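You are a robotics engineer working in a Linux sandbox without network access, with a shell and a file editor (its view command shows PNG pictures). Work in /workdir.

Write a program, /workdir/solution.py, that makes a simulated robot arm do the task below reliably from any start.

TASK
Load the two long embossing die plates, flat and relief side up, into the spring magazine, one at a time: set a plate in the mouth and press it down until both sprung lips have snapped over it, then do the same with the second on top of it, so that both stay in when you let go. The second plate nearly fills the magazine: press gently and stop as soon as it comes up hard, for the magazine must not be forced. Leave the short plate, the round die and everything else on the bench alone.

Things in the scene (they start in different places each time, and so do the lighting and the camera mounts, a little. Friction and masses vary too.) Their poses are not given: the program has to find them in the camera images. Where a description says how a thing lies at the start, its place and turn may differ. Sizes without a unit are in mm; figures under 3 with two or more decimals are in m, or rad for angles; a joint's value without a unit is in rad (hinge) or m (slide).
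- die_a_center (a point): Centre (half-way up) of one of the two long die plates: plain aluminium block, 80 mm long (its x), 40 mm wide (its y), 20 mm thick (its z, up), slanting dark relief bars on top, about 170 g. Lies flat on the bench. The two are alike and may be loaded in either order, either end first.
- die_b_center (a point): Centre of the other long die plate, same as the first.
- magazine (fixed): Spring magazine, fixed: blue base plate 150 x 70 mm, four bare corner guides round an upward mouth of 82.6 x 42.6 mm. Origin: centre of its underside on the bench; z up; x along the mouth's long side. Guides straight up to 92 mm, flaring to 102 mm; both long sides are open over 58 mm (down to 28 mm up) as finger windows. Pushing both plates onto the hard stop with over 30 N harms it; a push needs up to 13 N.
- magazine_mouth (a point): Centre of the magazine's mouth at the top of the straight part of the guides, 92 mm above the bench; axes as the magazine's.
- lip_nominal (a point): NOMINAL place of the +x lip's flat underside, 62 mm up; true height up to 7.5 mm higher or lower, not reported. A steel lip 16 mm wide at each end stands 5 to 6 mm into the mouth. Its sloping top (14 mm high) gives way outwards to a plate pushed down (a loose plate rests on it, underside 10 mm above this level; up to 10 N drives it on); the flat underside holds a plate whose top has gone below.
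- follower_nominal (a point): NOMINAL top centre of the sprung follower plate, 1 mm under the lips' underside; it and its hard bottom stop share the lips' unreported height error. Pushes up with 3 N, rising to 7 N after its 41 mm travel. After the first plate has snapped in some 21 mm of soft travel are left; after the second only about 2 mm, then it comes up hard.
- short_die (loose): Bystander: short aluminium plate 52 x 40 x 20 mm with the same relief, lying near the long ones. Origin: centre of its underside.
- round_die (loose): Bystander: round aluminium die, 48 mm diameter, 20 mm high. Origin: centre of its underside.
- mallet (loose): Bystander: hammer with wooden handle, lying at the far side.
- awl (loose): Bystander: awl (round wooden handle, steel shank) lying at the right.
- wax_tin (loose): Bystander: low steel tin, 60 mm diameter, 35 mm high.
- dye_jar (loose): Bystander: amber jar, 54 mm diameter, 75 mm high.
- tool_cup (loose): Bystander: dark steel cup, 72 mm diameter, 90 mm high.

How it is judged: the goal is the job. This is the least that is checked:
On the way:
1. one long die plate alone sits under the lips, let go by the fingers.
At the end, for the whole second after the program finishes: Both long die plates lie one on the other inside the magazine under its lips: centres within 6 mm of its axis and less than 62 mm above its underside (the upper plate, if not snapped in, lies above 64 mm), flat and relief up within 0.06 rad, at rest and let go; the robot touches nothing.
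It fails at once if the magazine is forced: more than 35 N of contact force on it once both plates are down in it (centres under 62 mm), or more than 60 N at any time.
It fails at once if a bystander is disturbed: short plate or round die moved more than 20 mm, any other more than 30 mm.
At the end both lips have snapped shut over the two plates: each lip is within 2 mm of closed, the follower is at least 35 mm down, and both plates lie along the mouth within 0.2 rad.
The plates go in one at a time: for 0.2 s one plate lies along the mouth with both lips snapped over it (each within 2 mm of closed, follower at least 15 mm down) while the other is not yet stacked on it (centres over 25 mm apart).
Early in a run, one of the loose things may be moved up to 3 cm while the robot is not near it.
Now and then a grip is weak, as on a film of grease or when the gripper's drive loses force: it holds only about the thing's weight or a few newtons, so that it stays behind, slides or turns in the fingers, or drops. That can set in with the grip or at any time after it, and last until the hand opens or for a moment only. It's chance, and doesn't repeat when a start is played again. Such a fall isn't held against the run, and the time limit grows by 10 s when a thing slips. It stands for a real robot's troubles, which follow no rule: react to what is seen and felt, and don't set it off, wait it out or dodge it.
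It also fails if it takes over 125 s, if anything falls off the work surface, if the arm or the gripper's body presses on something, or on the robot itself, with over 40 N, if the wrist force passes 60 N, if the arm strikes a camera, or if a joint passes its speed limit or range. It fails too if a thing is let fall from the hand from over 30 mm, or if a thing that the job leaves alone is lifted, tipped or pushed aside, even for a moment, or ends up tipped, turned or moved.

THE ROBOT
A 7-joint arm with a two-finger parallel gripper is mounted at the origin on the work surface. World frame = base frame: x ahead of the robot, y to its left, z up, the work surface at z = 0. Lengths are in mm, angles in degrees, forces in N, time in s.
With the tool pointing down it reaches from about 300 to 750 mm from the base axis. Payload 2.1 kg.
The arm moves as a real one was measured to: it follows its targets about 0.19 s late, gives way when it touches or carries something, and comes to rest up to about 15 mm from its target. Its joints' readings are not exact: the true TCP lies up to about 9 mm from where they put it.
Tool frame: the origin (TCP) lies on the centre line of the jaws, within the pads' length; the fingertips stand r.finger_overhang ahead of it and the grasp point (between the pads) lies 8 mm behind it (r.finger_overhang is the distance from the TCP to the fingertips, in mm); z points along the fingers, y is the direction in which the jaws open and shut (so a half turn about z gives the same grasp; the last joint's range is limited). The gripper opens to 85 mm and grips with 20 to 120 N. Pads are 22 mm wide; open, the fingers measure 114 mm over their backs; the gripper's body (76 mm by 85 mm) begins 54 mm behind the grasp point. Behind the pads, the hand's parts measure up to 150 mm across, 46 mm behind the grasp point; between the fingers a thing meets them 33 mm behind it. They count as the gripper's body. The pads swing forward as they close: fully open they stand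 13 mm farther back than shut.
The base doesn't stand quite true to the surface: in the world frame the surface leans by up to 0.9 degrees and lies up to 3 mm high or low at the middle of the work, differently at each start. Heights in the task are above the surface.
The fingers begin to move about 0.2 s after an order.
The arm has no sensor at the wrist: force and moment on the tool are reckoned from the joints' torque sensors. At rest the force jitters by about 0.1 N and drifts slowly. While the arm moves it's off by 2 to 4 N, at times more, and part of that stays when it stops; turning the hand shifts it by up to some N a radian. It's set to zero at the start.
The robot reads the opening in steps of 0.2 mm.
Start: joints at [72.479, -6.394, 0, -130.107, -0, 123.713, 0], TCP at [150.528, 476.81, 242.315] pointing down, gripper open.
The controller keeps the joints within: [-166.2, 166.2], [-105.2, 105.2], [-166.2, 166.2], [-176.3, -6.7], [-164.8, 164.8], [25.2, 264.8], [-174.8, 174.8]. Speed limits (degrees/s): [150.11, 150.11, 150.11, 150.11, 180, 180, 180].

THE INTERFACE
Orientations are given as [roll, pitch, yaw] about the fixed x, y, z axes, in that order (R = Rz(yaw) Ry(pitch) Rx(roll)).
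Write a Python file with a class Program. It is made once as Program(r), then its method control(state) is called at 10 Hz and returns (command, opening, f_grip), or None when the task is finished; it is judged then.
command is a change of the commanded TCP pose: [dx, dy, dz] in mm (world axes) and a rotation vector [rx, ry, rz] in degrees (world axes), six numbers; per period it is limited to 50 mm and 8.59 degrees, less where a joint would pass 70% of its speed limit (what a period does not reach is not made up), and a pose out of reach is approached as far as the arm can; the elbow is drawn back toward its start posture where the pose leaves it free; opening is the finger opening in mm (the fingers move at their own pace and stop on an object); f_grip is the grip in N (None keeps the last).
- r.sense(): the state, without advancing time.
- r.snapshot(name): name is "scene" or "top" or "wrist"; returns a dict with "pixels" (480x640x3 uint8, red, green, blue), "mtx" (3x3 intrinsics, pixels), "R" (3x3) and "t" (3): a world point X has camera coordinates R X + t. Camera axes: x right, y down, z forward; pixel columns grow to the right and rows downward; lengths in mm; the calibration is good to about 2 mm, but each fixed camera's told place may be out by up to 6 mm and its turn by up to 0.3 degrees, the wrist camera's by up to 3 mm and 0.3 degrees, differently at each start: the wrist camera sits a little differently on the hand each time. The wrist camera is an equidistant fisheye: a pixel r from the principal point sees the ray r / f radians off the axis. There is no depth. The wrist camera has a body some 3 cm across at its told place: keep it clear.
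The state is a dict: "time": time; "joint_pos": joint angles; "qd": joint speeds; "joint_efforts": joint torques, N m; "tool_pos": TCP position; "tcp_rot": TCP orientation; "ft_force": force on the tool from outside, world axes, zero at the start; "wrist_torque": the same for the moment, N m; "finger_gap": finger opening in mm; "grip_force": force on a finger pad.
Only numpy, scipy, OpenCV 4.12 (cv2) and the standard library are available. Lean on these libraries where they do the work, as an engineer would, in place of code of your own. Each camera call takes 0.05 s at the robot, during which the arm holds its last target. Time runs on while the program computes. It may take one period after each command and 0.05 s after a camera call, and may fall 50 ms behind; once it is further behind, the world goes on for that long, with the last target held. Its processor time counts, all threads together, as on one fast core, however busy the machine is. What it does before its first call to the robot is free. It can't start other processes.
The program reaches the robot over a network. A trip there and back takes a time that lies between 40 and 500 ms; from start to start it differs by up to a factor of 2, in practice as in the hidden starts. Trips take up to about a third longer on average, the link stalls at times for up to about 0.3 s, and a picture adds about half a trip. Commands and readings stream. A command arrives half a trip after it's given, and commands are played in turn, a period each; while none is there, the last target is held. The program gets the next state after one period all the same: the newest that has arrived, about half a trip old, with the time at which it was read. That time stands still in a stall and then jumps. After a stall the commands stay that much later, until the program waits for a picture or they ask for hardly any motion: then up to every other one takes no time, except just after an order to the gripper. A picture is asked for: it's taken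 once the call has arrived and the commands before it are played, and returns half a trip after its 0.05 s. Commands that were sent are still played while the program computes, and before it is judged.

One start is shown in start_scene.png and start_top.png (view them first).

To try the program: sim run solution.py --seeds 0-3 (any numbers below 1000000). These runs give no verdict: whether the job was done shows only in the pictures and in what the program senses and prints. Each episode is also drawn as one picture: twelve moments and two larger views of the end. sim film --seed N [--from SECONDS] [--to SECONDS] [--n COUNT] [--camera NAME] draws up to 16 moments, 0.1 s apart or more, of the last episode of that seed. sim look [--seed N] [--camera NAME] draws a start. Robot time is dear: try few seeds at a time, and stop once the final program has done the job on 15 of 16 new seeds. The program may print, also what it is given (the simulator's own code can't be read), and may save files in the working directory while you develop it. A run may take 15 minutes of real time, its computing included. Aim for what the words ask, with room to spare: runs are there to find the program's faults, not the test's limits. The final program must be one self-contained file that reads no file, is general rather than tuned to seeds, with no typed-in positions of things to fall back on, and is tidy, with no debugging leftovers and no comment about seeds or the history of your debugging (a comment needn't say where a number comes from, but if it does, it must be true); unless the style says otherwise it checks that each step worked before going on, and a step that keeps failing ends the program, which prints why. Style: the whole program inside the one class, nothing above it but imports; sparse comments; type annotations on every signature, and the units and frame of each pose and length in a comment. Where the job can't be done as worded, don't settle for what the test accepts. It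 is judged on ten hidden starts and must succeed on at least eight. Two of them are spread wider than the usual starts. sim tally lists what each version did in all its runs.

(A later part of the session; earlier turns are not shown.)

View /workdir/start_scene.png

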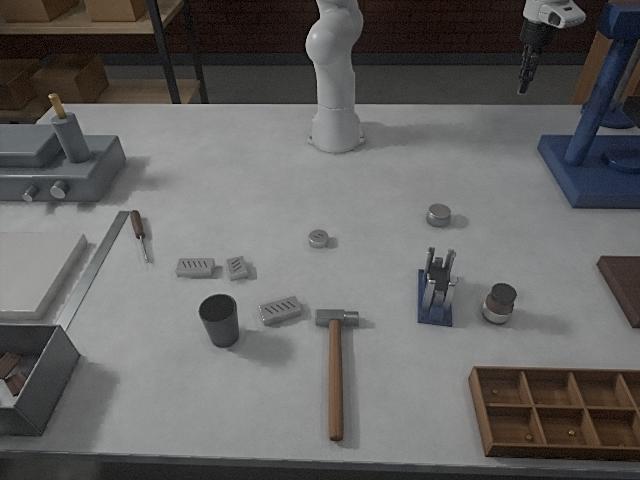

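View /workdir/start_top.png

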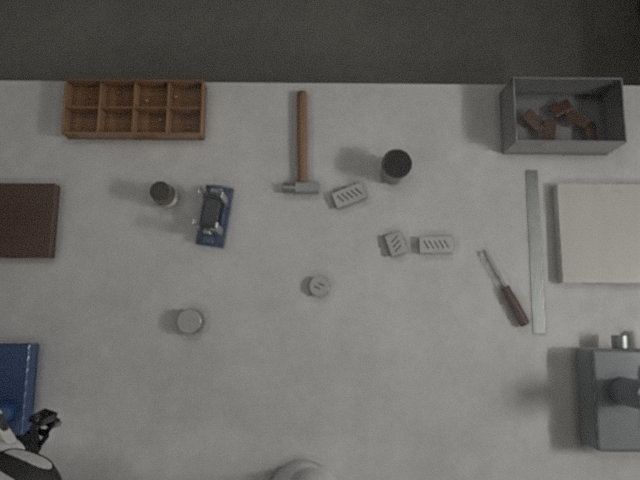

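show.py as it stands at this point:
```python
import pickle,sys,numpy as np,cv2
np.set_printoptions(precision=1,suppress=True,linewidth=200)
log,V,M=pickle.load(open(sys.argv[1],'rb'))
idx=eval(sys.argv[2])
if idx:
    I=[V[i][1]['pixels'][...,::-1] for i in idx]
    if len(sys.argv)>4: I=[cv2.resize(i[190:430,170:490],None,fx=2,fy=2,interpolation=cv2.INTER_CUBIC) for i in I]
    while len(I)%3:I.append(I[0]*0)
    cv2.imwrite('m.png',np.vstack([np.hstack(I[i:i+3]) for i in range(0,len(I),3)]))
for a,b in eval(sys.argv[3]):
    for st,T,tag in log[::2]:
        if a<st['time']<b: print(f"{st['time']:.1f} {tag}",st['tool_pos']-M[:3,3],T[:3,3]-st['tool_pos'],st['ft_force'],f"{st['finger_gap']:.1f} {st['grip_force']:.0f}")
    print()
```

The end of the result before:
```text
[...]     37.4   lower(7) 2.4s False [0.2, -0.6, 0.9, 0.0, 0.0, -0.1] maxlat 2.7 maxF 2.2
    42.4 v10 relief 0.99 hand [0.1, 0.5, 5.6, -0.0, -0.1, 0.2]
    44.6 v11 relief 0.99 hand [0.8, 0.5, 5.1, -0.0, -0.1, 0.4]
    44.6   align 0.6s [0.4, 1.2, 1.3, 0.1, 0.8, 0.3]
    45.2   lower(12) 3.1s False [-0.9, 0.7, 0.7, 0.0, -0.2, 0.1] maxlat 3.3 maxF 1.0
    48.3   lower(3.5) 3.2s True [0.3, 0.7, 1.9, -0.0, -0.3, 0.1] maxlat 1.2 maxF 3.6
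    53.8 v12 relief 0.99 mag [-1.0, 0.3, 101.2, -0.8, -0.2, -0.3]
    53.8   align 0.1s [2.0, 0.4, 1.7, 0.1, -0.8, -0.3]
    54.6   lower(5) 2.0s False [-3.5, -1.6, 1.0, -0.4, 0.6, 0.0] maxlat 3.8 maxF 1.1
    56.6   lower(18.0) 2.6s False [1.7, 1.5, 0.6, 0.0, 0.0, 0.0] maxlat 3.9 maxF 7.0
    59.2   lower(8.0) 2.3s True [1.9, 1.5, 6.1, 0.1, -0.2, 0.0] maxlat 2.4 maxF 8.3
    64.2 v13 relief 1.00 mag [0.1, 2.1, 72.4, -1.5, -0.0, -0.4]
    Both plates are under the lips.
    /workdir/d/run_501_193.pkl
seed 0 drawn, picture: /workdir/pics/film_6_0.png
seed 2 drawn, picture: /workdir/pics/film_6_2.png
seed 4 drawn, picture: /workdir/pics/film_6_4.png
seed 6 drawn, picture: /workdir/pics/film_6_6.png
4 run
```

```bash
cd /workdir; cat > v7.py <<'E'
import pickle,sys,numpy as np,cv2
rows=[]
for n in sys.argv[1:]:
    log,V,M=pickle.load(open(n,'rb'))
    rows.append(np.vstack([cv2.resize(V[i][1]['pixels'][150:430,240:420,::-1],None,fx=2.7,fy=2.7,interpolation=cv2.INTER_CUBIC) for i in (1,-1)]))
cv2.imwrite('m.png',np.hstack(rows))
E
python3 v7.py d/run_488_215.pkl d/run_501_152.pkl d/run_683_86.pkl d/run_501_193.pkl;  python3 show.py d/run_501_152.pkl [] "[(22,27),(56,61.5)]"; python3 show.py d/run_683_86.pkl [] "[(60,68)]"
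```

View /workdir/m.png

```text
22.0  [ 5.4 -1.1 86.1] [ 2.3  1.9 47.9] [-1.3 -2.2 -0.8] 58.0 0
22.2  [10.8  0.2 99. ] [-6.9  0.2 35. ] [-1.9  0.3 -0.8] 58.0 0
22.4  [ 12.4   0.4 120.4] [-12.4  -0.4  13.6] [-1.4 -2.2 -0.3] 58.0 0
22.6 align [ 11.9   0.4 129.4] [-15.7  -0.8   3.4] [-2.  -2.4 -1.2] 58.0 0
23.2 align [  7.4   0.6 126.7] [-14.3  -1.2   5.5] [-1.3 -0.7  0.9] 58.0 0
23.4 align [  6.6   0.4 126.4] [-13.4  -0.8   5.7] [-1.5 -0.7  0.9] 58.0 0
23.6 align [  2.1  -0.5 125. ] [-5.6  0.8  8.2] [-1.2 -0.5  0.1] 31.0 0
23.8  [  0.2  -1.  125. ] [-3.7  1.2  8.3] [-1.8 -1.2  0.6] 2.3 0
24.0 lower5 [  0.4  -1.2 125.4] [-7.3  1.7  1.8] [-1.4 -0.6  0.7] 0.0 0
24.2 lower5 [  0.6  -1.5 125.6] [-7.1  2.6 -3.6] [-1.2 -0.6  1. ] 0.0 0
24.4 lower5 [ -0.3  -1.  125. ] [-3.6  2.4 -4.1] [-1.1 -1.3  0.6] 0.0 0
24.6 lower5 [ -4.1  -1.2 122.3] [ 2.1  2.6 -2. ] [-0.6 -1.3  0.8] 0.0 0
24.8 lower5 [ -5.1  -1.4 121.4] [ 3.   3.4 -4. ] [-1.1 -1.7  0.9] 0.0 0
25.0 lower5 [ -5.   -2.1 121.1] [ 4.2  5.3 -7. ] [-0.8 -1.7  0.9] 0.0 0
25.2 lower5 [ -5.2  -2.3 120.1] [ 7.   5.8 -6.9] [-0.9 -1.2 -0. ] 0.0 0
25.4 lower5 [ -4.7  -1.3 117.1] [ 7.3  4.5 -4.5] [-2.1 -0.9  0.1] 0.0 0
25.6 lower5 [ -4.1  -0.7 113.9] [ 6.5  3.8 -1.9] [-2.1 -1.3  1. ] 0.0 0
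25.8 lower18 [ -3.3  -0.9 112.8] [ 6.6  5.  -4. ] [-1.7 -1.2  0.6] 0.0 0
26.0 lower18 [ -2.6  -1.1 112.7] [ 7.3  5.6 -7.1] [-1.3 -1.1  1.1] 0.0 0
26.2 lower18 [ -2.   -0.7 111.5] [ 6.6  4.6 -9. ] [-1.4 -1.7  1.1] 0.0 0
26.4 lower18 [ -1.4  -0.2 108.7] [ 5.7  3.9 -9.5] [-3.  -1.9  2.5] 0.0 1
26.6 lower18 [ -1.2  -0.3 108.4] [  6.2   4.7 -12.4] [-3.5 -2.6  2.8] 0.0 1
26.8 lower18 [ -0.6  -0.4 107. ] [  6.    5.1 -14.2] [-3.7 -2.9  4.5] 0.0 2

56.0 lower18 [ -3.8  -1.1 113.1] [ 9.  -1.1 -3.6] [-2.1 -1.   0.5] 0.0 0
56.2 lower18 [ -3.1  -0.9 112.9] [ 9.7 -0.6 -6.2] [-1.9 -0.6  1. ] 0.0 0
56.4 lower18 [ -2.3  -0.7 111.9] [ 9.2 -1.  -8. ] [-2.3 -0.4 -0.1] 0.0 0
56.6 lower18 [ -1.8  -0.5 109.4] [ 8.4 -1.4 -8.3] [-2.1 -0.2  2.8] 0.0 1
56.8 lower18 [ -1.6  -0.5 109.1] [  8.8  -1.1 -10.8] [-2.5 -0.7  2.8] 0.0 1
57.0 lower18 [ -0.9  -0.3 107.9] [  8.7  -1.  -12.4] [-2.3 -1.   3.8] 0.0 2
57.2 lower18 [ -0.5  -0.4 106.9] [  7.9  -0.9 -14.2] [-3.4 -1.5  4.8] 0.0 2
57.4 lower18 [ -0.5  -0.4 105.3] [  7.8  -1.  -15.4] [-4.  -0.9  5.7] 0.0 3
57.6 lower18 [ -0.5  -0.4 103.4] [  8.5  -0.6 -16.3] [-4.5 -0.6  5.7] 0.0 3
57.8 lower18 [ -0.3  -0.3 100.2] [  8.3  -0.6 -15.9] [-3.6 -0.3  6.9] -0.0 3
58.0 lower18 [ 0.3 -0.2 95. ] [  6.8  -1.  -12.4] [-4.1 -0.9  3.4] -0.0 1
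58.2 lower18 [ 0.4 -0.2 89.9] [ 6.7 -1.  -8. ] [-2.5 -0.5  3.2] -0.0 1
58.4 lower18 [ 0.4 -0.2 88.2] [ 7.2 -0.7 -6.8] [-2.3 -1.1  2.8] -0.0 2
58.6 lower18 [ 0.4 -0.1 87.7] [ 6.9 -0.7 -6.9] [-2.5 -0.9  3.7] -0.0 2
58.8 lower8.03674 [ 0.4 -0.1 87.3] [ 6.9 -0.7 -7.7] [-2.7 -0.9  3.5] -0.0 2
59.0 lower8.03674 [ 0.4 -0.1 86.8] [ 6.9 -0.7 -8.4] [-2.6 -1.   3.3] -0.0 2
59.2 lower8.03674 [ 0.4 -0.1 86.1] [ 6.9 -0.7 -8.9] [-2.7 -0.7  3.8] -0.0 2
59.4 lower8.03674 [ 0.4 -0.1 85. ] [ 6.9 -0.7 -9. ] [-2.5 -1.1  4.2] -0.0 2
59.6 lower8.03674 [ 0.5 -0.1 84. ] [ 6.9 -0.7 -9.2] [-2.6 -1.7  4.1] -0.0 2
59.8 lower8.03674 [ 0.5 -0.1 82.9] [ 6.8 -0.8 -9.3] [-2.5 -1.4  4.5] -0.0 2
60.0 lower8.03674 [ 0.5 -0.1 81.9] [ 6.8 -0.8 -9.5] [-3.  -1.   4.3] -0.0 2
60.2 lower8.03674 [ 0.5 -0.1 80.9] [ 6.8 -0.8 -9.7] [-3.8 -1.4  4.7] -0.0 2
60.4 lower8.03674 [ 0.8 -0.1 79. ] [ 6.5 -0.7 -9. ] [-3.  -0.8  4. ] -0.0 1
60.6  [ 0.9 -0.1 78.5] [ 6.4 -0.8  0.9] [-5.9 -1.2  9.1] -0.0 4
60.8  [ 0.9 -0.1 78.5] [ 6.4 -0.8 23.5] [-5.9 -1.1  8.7] -0.0 4
61.0  [ 1.  -0.1 78.6] [ 6.4 -0.8 46.1] [-5.6 -1.1  6.1] -0.0 3
61.2  [ 3.7  0.7 81.9] [ 3.7 -1.6 52.1] [-1.6 -0.1  0.1] -0.0 0
61.4  [  9.7   2.5 100.8] [-2.3 -3.3 33.2] [-1.6 -1.3  0.1] 0.0 0

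60.2 lower5 [ -1.7  -0.3 110.6] [ 7.4 -0.5 -1.3] [1.9 3.9 0.3] 0.0 0
60.4 lower5 [ -1.8  -0.3 110.2] [ 8.1 -0.5 -1.5] [1.5 3.8 0.7] 0.0 0
60.6 lower18 [ -1.9  -0.3 109.8] [ 8.5 -0.4 -3.8] [1.  3.8 1. ] 0.0 0
60.8 lower18 [ -2.1  -0.3 109.2] [ 9.1 -0.2 -6.1] [1.6 3.7 0.9] 0.0 0
61.0 lower18 [ -2.   -0.3 108.9] [ 9.8 -0.2 -8.6] [0.6 3.6 1.9] 0.0 1
61.2 lower18 [ -1.6  -0.2 108.5] [  9.7  -0.2 -11. ] [0.2 3.6 2.1] 0.0 1
61.4 lower18 [ -0.6  -0.  107.2] [  8.1  -0.5 -12.5] [-0.2  4.1  3.1] 0.0 1
61.6 lower18 [ -0.    0.3 106. ] [  7.5  -1.  -14.1] [-0.9  2.6  4.1] 0.0 2
61.8 lower18 [  0.2   0.7 104.7] [  7.5  -1.8 -15.6] [-0.6  3.   5.3] 0.0 2
62.0 lower18 [  0.2   0.7 103.3] [  7.5  -1.9 -17. ] [-0.5  3.6  5.7] 0.0 3
62.2 lower18 [  1.3   0.7 100.8] [  5.3  -2.  -17.3] [-0.3  2.3  8.2] 0.0 4
62.4 lower18 [ 2.6 -0.1 92.8] [  2.6  -0.8 -11. ] [0.3 4.  2.8] 0.0 1
62.6 lower18 [ 2.7 -0.1 89.6] [ 2.4 -0.9 -8.4] [0.4 2.9 3.5] 0.0 1
62.8 lower18 [ 2.6 -0.1 88.4] [ 2.2 -1.  -7.8] [0.6 3.4 4.1] 0.0 1
63.0 lower18 [ 2.6 -0.1 87.6] [ 1.  -0.9 -8. ] [0.2 2.9 4.1] -0.0 1
63.2 lower18 [ 2.6 -0.1 87.3] [ 0.1 -0.7 -8.3] [0.3 3.  4.4] -0.0 1
63.4 lower18 [ 2.5 -0.1 86.8] [-0.  -0.8 -8.5] [0.8 3.3 4.3] -0.0 1
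63.6 lower18 [ 2.5 -0.1 85.9] [-0.4 -0.9 -8.2] [1.7 3.3 4.6] -0.0 1
63.8 lower18 [ 2.4 -0.1 85.5] [-1.5 -0.7 -8.4] [2.5 3.1 4.1] -0.0 1
64.0 lower9.13735 [ 2.4 -0.1 85.4] [-1.4 -0.7 -9.5] [2.5 3.2 4.6] -0.0 1
64.2 lower9.13735 [ 2.1 -0.1 85. ] [ -1.1  -0.8 -10.2] [2.6 2.7 4.2] -0.0 2
64.4 lower9.13735 [ 1.8 -0.  84.3] [ -0.8  -0.8 -10.8] [3.1 2.8 4. ] -0.0 2
64.6 lower9.13735 [ 1.7 -0.1 83.6] [ -0.7  -0.8 -11.2] [3.7 3.4 4.5] -0.0 2
64.8 lower9.13735 [ 1.7 -0.1 82.5] [ -0.7  -0.8 -11.3] [2.8 3.9 4.1] -0.0 2
65.0 lower9.13735 [ 1.7 -0.1 81.4] [ -0.7  -0.8 -11.5] [3.2 3.6 3.9] -0.0 2
65.2 lower9.13735 [ 1.7 -0.  80.5] [ -0.7  -0.8 -11.7] [3.  3.3 4.1] -0.0 2
65.4 lower9.13735 [ 1.5 -0.1 78.5] [ -0.6  -0.7 -11. ] [2.4 4.1 2.8] -0.0 1
65.6 lower9.13735 [ 1.6 -0.2 77.8] [ -0.7  -0.7 -11.5] [1.7 4.4 5.7] -0.0 3
65.8 lower9.13735 [ 1.6 -0.2 77.8] [ -0.7  -0.7 -12.7] [1.4 3.9 5.8] -0.0 3
66.0 lower9.13735 [ 1.6 -0.2 77.8] [ -0.7  -0.7 -13.9] [1.3 3.9 6. ] -0.0 3
66.2 lower9.13735 [ 1.6 -0.2 77.8] [ -0.7  -0.7 -15.1] [1.6 3.9 6.2] -0.0 3
66.4 lower9.13735 [ 1.6 -0.2 77.8] [ -0.7  -0.7 -16.2] [1.5 4.  6.7] -0.0 3
66.5 lower9.13735 [ 1.6 -0.2 77.7] [ -0.7  -0.7 -17.4] [1.3 3.9 7.2] -0.0 4
66.8 lower9.13735 [ 1.6 -0.2 77.7] [ -0.7  -0.7 -18.6] [1.1 3.8 8.1] -0.0 4
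67.0 lower9.13735 [ 1.6 -0.2 77.7] [ -0.7  -0.7 -19.7] [0.9 3.7 8.9] -0.0 4
67.2  [ 1.6 -0.2 77.6] [ -0.7  -0.7 -18. ] [0.7 3.6 9.5] -0.0 5
67.4  [ 1.6 -0.2 77.6] [-0.7 -0.7 -1.1] [ 0.5  3.4 10.3] -0.0 5
67.6  [ 1.6 -0.2 77.6] [-0.7 -0.7 24.7] [ 0.3  3.4 10.7] -0.0 5
67.8  [ 1.7 -0.2 77.8] [-0.8 -0.7 47.2] [0.6 3.8 6.7] -0.0 3
68.0  [ 2.7  0.  80.5] [-1.7 -0.8 53.5] [ 2.4  3.5 -1.8] 0.0 0
```

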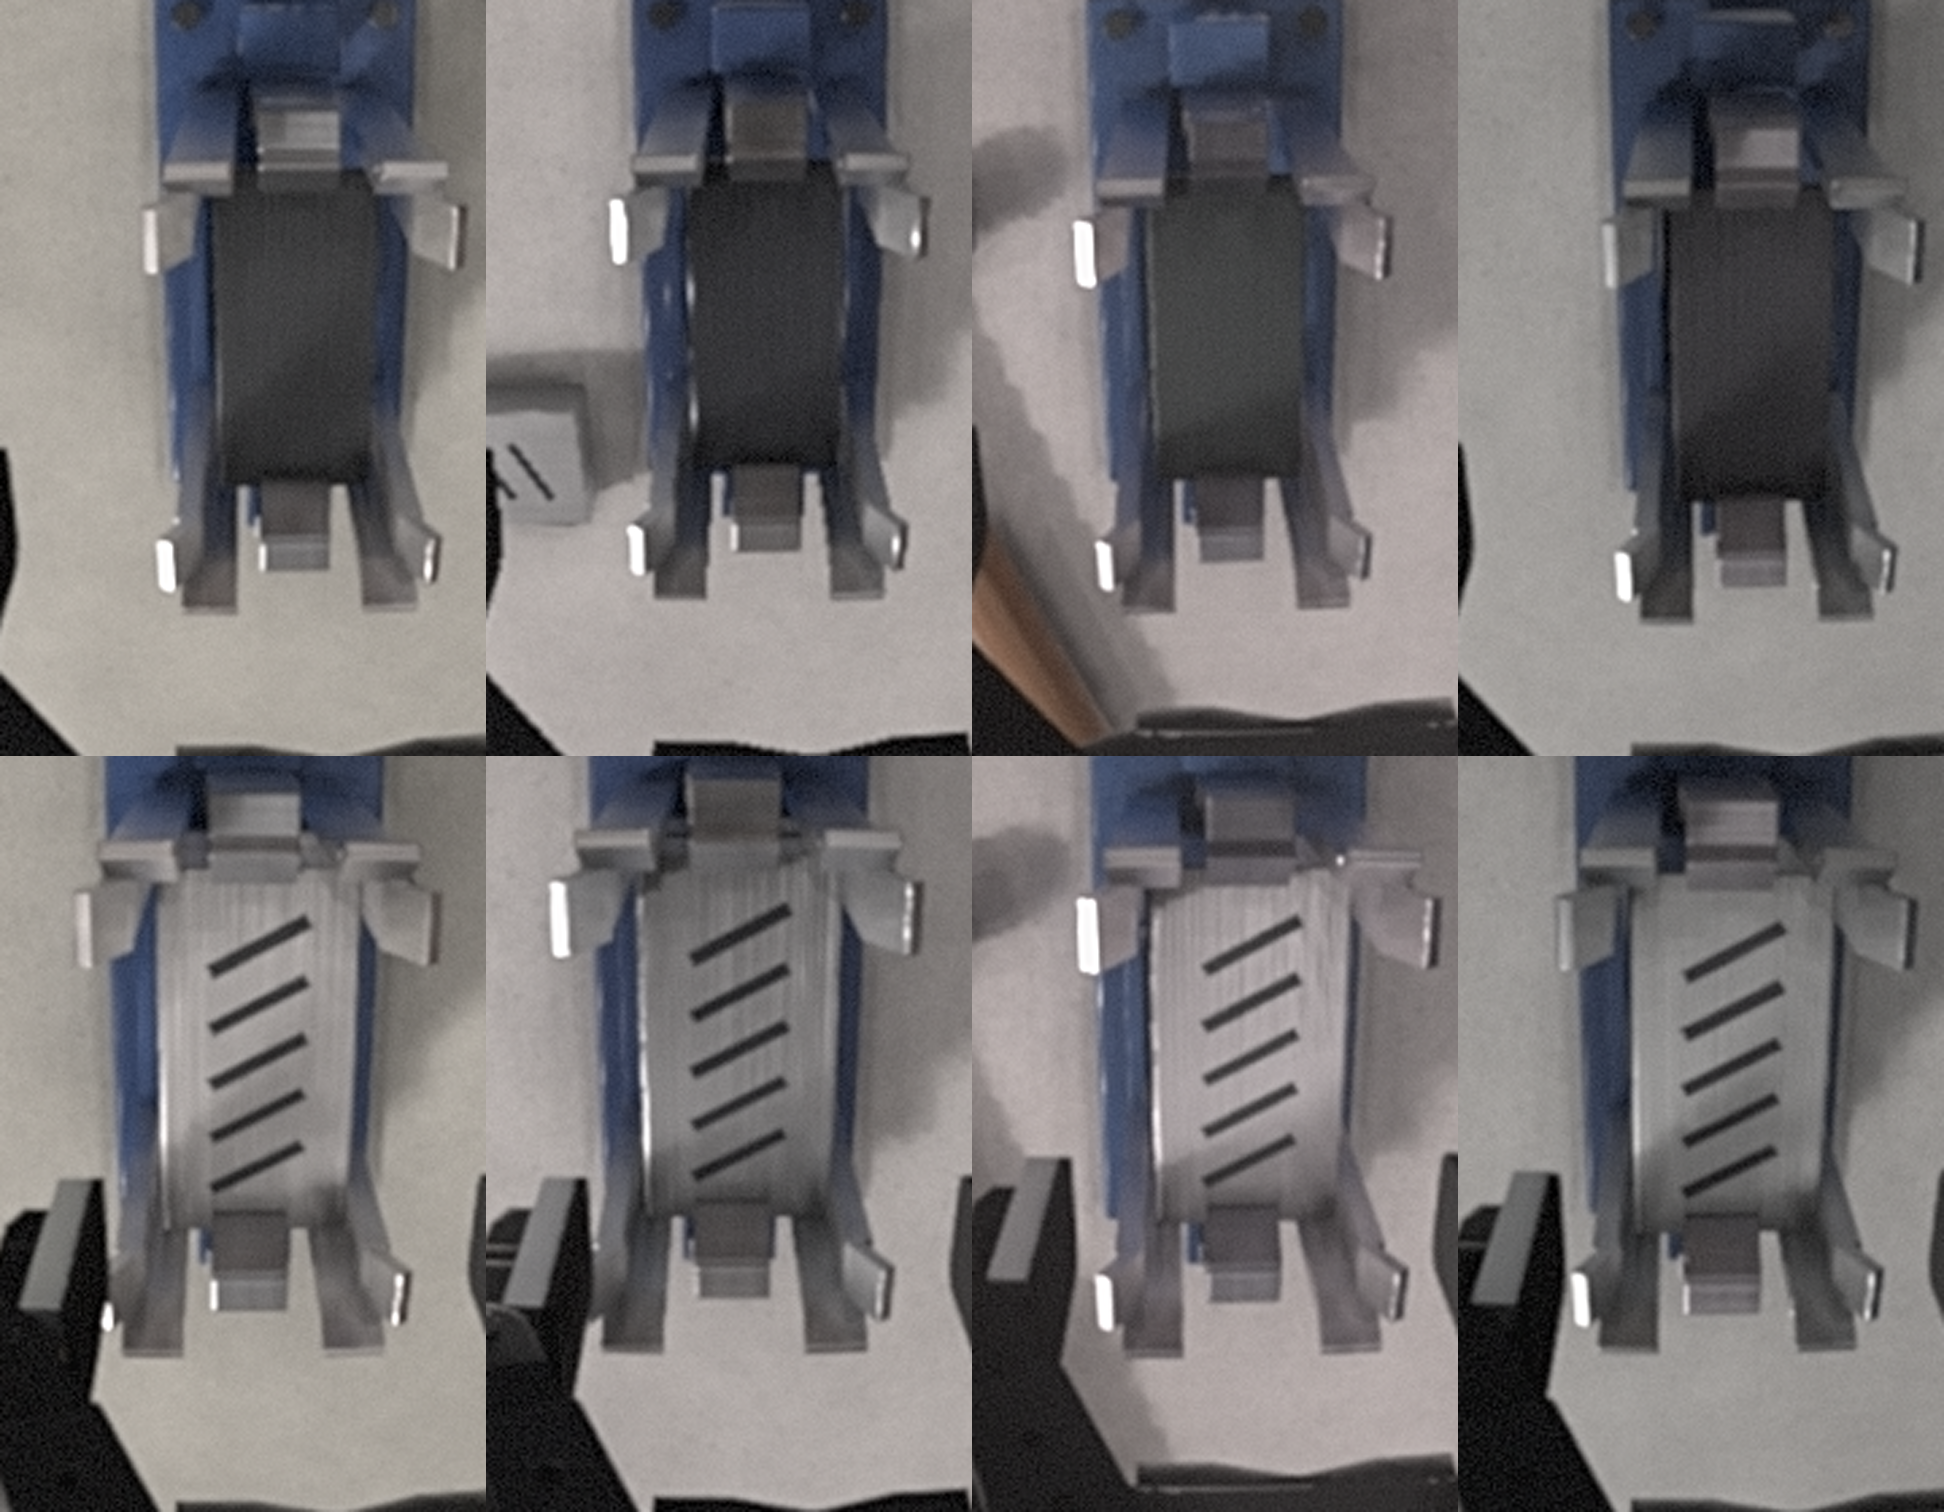

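```bash
cd /workdir; cat > v8.py <<'E'
exec(open('v4.py').read().split('for k in')[0])
import glob
from scipy.special import expit
def outline(x,y,blur):
    ins=np.minimum(74-abs(x),34-abs(y)); return expit(ins/blur),(abs(ins)<7)&((x<-35)|(abs(x-35)<15))
def box(x,y,cx,cy,hx,hy): return np.maximum(abs(x-cx)-hx,abs(y-cy)-hy)
def tips(x,y,blur):
    side=box(abs(x),abs(y),35.2,28.2,6.1,.9); end=box(abs(x),abs(y),48.1,19.1,.9,6.1)
    d=np.minimum(side,end)
    return np.exp(-.5*(d/(2*blur))**2), d<3.5
ims=[]
for n in sorted(glob.glob('d/run*')):
    log,V,M=pickle.load(open(n,'rb'));P.magazine=M;print(n)
    for i in (1,-1):
        v=P.prepare(V[i][1],'wrist')
        g=np.log(cv2.GaussianBlur(v['pixels'].astype(np.float32).mean(2),(0,0),.7)+10)
        v['edge']=np.tanh(np.hypot(cv2.Sobel(g,-1,1,0),cv2.Sobel(g,-1,0,1))/.6)
        s,b=P.refine(v,'blue',outline,M@P.pose([0,0,8]),(9,9,9,.01,.01,9));B=b@P.pose([0,0,-8])
        s2,t=P.refine(v,'edge',tips,B@P.pose([0,0,102]),(3,3,3,.01,.01,1));T=t@P.pose([0,0,-102])
        print('  base',f((s,P.in_magazine(B))),'tips',f((s2,P.in_magazine(T))))
        x,y=np.meshgrid(np.arange(-60,60,.25),np.arange(40,-40,-.25))
        e=P.sample(v,'edge',t,x,y);ims.append(np.dstack([e,e,np.maximum(e*.6,tips(x,y,.15)[0])])*255)
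    p=P.find_plate(v,[M@P.pose([0,0,h]) for h in range(56,130,12)],12,0);print('  plate',f((0,P.in_magazine(p))))
    on=[(st,T) for st,T,tag in log if tag=='lower12']
    for st,T in on[::3]: print('     ',(np.linalg.inv(M)@np.r_[st['tool_pos'],1])[:3].round(1).tolist(),end='')
    print()
while len(ims)%4: ims.append(ims[0]*0)
cv2.imwrite('m.png',np.vstack([np.hstack(ims[i:i+4]) for i in range(0,len(ims),4)]))
E
python3 v8.py
```

View /workdir/m.png

```text
d/run_485_77.pkl
  base 0.955 [-2.13 -0.46  0.9 ] [0.   0.   0.13] tips 0.524 [-0.66 -0.02  0.42] [-0.    0.    0.06]
  base 0.949 [-2.84 -0.17  1.  ] [-0.    0.    0.21] tips 0.629 [-0.96  0.67 -0.67] [0.   0.01 0.26]
  plate 0.000 [-1.01 -1.04 60.52] [-0.5   1.01  0.39]
      [-0.2, 2.6, 128.3]      [0.1, 2.3, 128.3]      [0.2, 2.5, 128.0]      [0.2, 2.6, 124.0]      [0.4, 2.3, 118.0]      [0.9, 2.3, 112.7]      [1.4, 2.2, 107.4]      [1.4, 3.0, 102.6]      [1.4, 3.0, 97.2]      [0.7, 3.5, 125.2]      [1.9, 2.9, 125.8]      [1.5, 2.8, 123.6]      [-0.7, 3.6, 118.2]      [-2.3, 4.2, 113.5]      [-1.7, 3.8, 109.0]      [0.4, 3.1, 103.7]      [1.1, 2.8, 98.0]      [1.0, 2.9, 92.8]      [1.0, 2.9, 88.3]      [0.9, 2.9, 87.2]
d/run_488_215.pkl
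  base 0.955 [-1.5  -0.26  3.52] [-0.    0.    0.03] tips 0.589 [-1.26  0.04  3.58] [-0.   -0.    0.01]
  base 0.901 [-2.29  0.13  6.67] [-0.   -0.    0.43] tips 0.550 [-1.3   0.13  2.6 ] [-0.   -0.    0.02]
  plate 0.000 [-0.78  1.29 71.76] [-0.17 -0.24  0.03]
      [-1.3, -0.1, 129.9]      [-1.6, -0.7, 128.0]      [-1.4, -0.6, 128.0]      [-1.0, -2.7, 124.9]      [-1.7, -4.4, 121.5]      [-1.5, -4.0, 117.0]      [-0.4, -2.5, 112.4]      [-0.8, -1.6, 110.4]      [-1.0, -1.5, 102.5]      [0.2, -1.1, 128.8]      [2.1, -1.0, 129.5]      [2.7, -2.5, 127.0]      [1.9, -1.1, 121.6]      [2.8, -0.0, 116.2]      [1.5, 0.6, 112.8]      [-0.3, 0.6, 108.0]
d/run_501_152.pkl
  base 0.963 [-1.47 -0.22  3.99] [0. 0. 0.] tips 0.600 [-1.72 -0.83  6.26] [ 0.   -0.    0.13]
  base 0.920 [-2.56  0.37  6.24] [-0.   -0.    0.54] tips 0.580 [-1.94 -0.53  5.11] [ 0.   -0.    0.36]
  plate 0.000 [-1.15  0.91 70.77] [ 0.19 -0.3   0.2 ]
      [-1.1, -0.9, 129.7]      [-0.8, 0.2, 129.1]      [-0.2, -0.2, 128.7]      [-0.7, -1.5, 125.7]      [-1.7, -2.4, 122.4]      [-2.8, -3.0, 118.0]      [-2.2, -1.5, 114.2]      [-2.3, -0.9, 108.0]      [-2.4, 0.1, 102.3]      [-2.5, 0.4, 99.9]      [-0.1, -0.4, 130.9]      [-0.4, -0.0, 130.5]      [-2.0, -1.3, 125.6]      [-3.5, -2.7, 120.5]      [-3.8, -2.4, 116.7]      [-2.8, -0.8, 112.0]      [-2.9, -0.4, 105.6]      [-3.0, -0.0, 102.6]      [-3.0, -0.0, 102.4]      [-3.0, -0.0, 101.4]
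d/run_501_193.pkl
  base 0.938 [-1.71 -0.29  3.82] [-0.    0.    0.04] tips 0.566 [0.41 0.99 0.63] [-0.   -0.   -0.11]
  base 0.851 [-1.79  0.28  5.78] [-0.   -0.    0.26] tips 0.522 [-0.35  1.25  0.58] [-0.   -0.   -0.24]
  plate 0.000 [ 0.15  2.1  72.43] [-1.52 -0.   -0.36]
      [-1.6, -1.8, 129.1]      [-0.8, -1.2, 127.9]      [0.1, -0.6, 128.9]      [-0.7, -2.6, 124.6]      [-2.5, -3.7, 119.1]      [-3.2, -3.9, 114.8]      [-2.8, -2.1, 111.2]      [-1.6, 0.3, 106.2]      [-1.4, 0.1, 100.2]      [-0.6, 0.8, 130.1]      [-0.5, -0.6, 128.4]      [-0.5, -0.6, 128.3]      [-2.0, -2.1, 124.5]      [-3.5, -2.3, 121.8]      [-3.2, -1.7, 117.6]      [-2.3, -1.8, 111.8]      [-1.8, 0.1, 107.9]      [-1.8, 0.1, 104.8]      [-1.8, 0.1, 103.7]      [-1.8, 0.1, 102.4]
d/run_683_86.pkl
  base 0.953 [-1.65 -0.13  3.73] [-0.    0.    0.02] tips 0.515 [-2.07  1.77  4.84] [-0.   -0.    0.33]
  base 0.847 [-2.3   0.62  6.38] [-0.   -0.    0.49] tips 0.558 [-2.38  2.25  2.93] [-0.  -0.   0.4]
  plate 0.000 [-1.57  3.07 68.5 ] [-1.55 -0.27  0.05]
      [0.0, 0.8, 130.7]      [0.6, -0.3, 130.0]      [-0.3, -0.3, 127.6]      [-1.7, -1.2, 122.2]      [-2.3, -1.2, 118.7]      [-1.2, 1.0, 114.1]      [-2.4, 2.3, 111.0]      [-2.6, 2.2, 102.7]      [-3.1, 0.1, 129.4]      [-2.8, 0.9, 129.5]      [-3.7, 0.8, 126.5]      [-3.7, -1.0, 123.4]      [-5.1, -1.7, 119.9]      [-5.7, -0.5, 117.1]      [-5.2, 1.4, 112.9]      [-5.2, 2.2, 106.9]      [-5.2, 2.2, 101.0]      [-5.2, 2.2, 99.6]      [-5.1, 2.2, 99.1]
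[ WARN:0@1.331] global loadsave.cpp:1063 imwrite_ Unsupported depth image for selected encoder is fallbacked to CV_8U.
```

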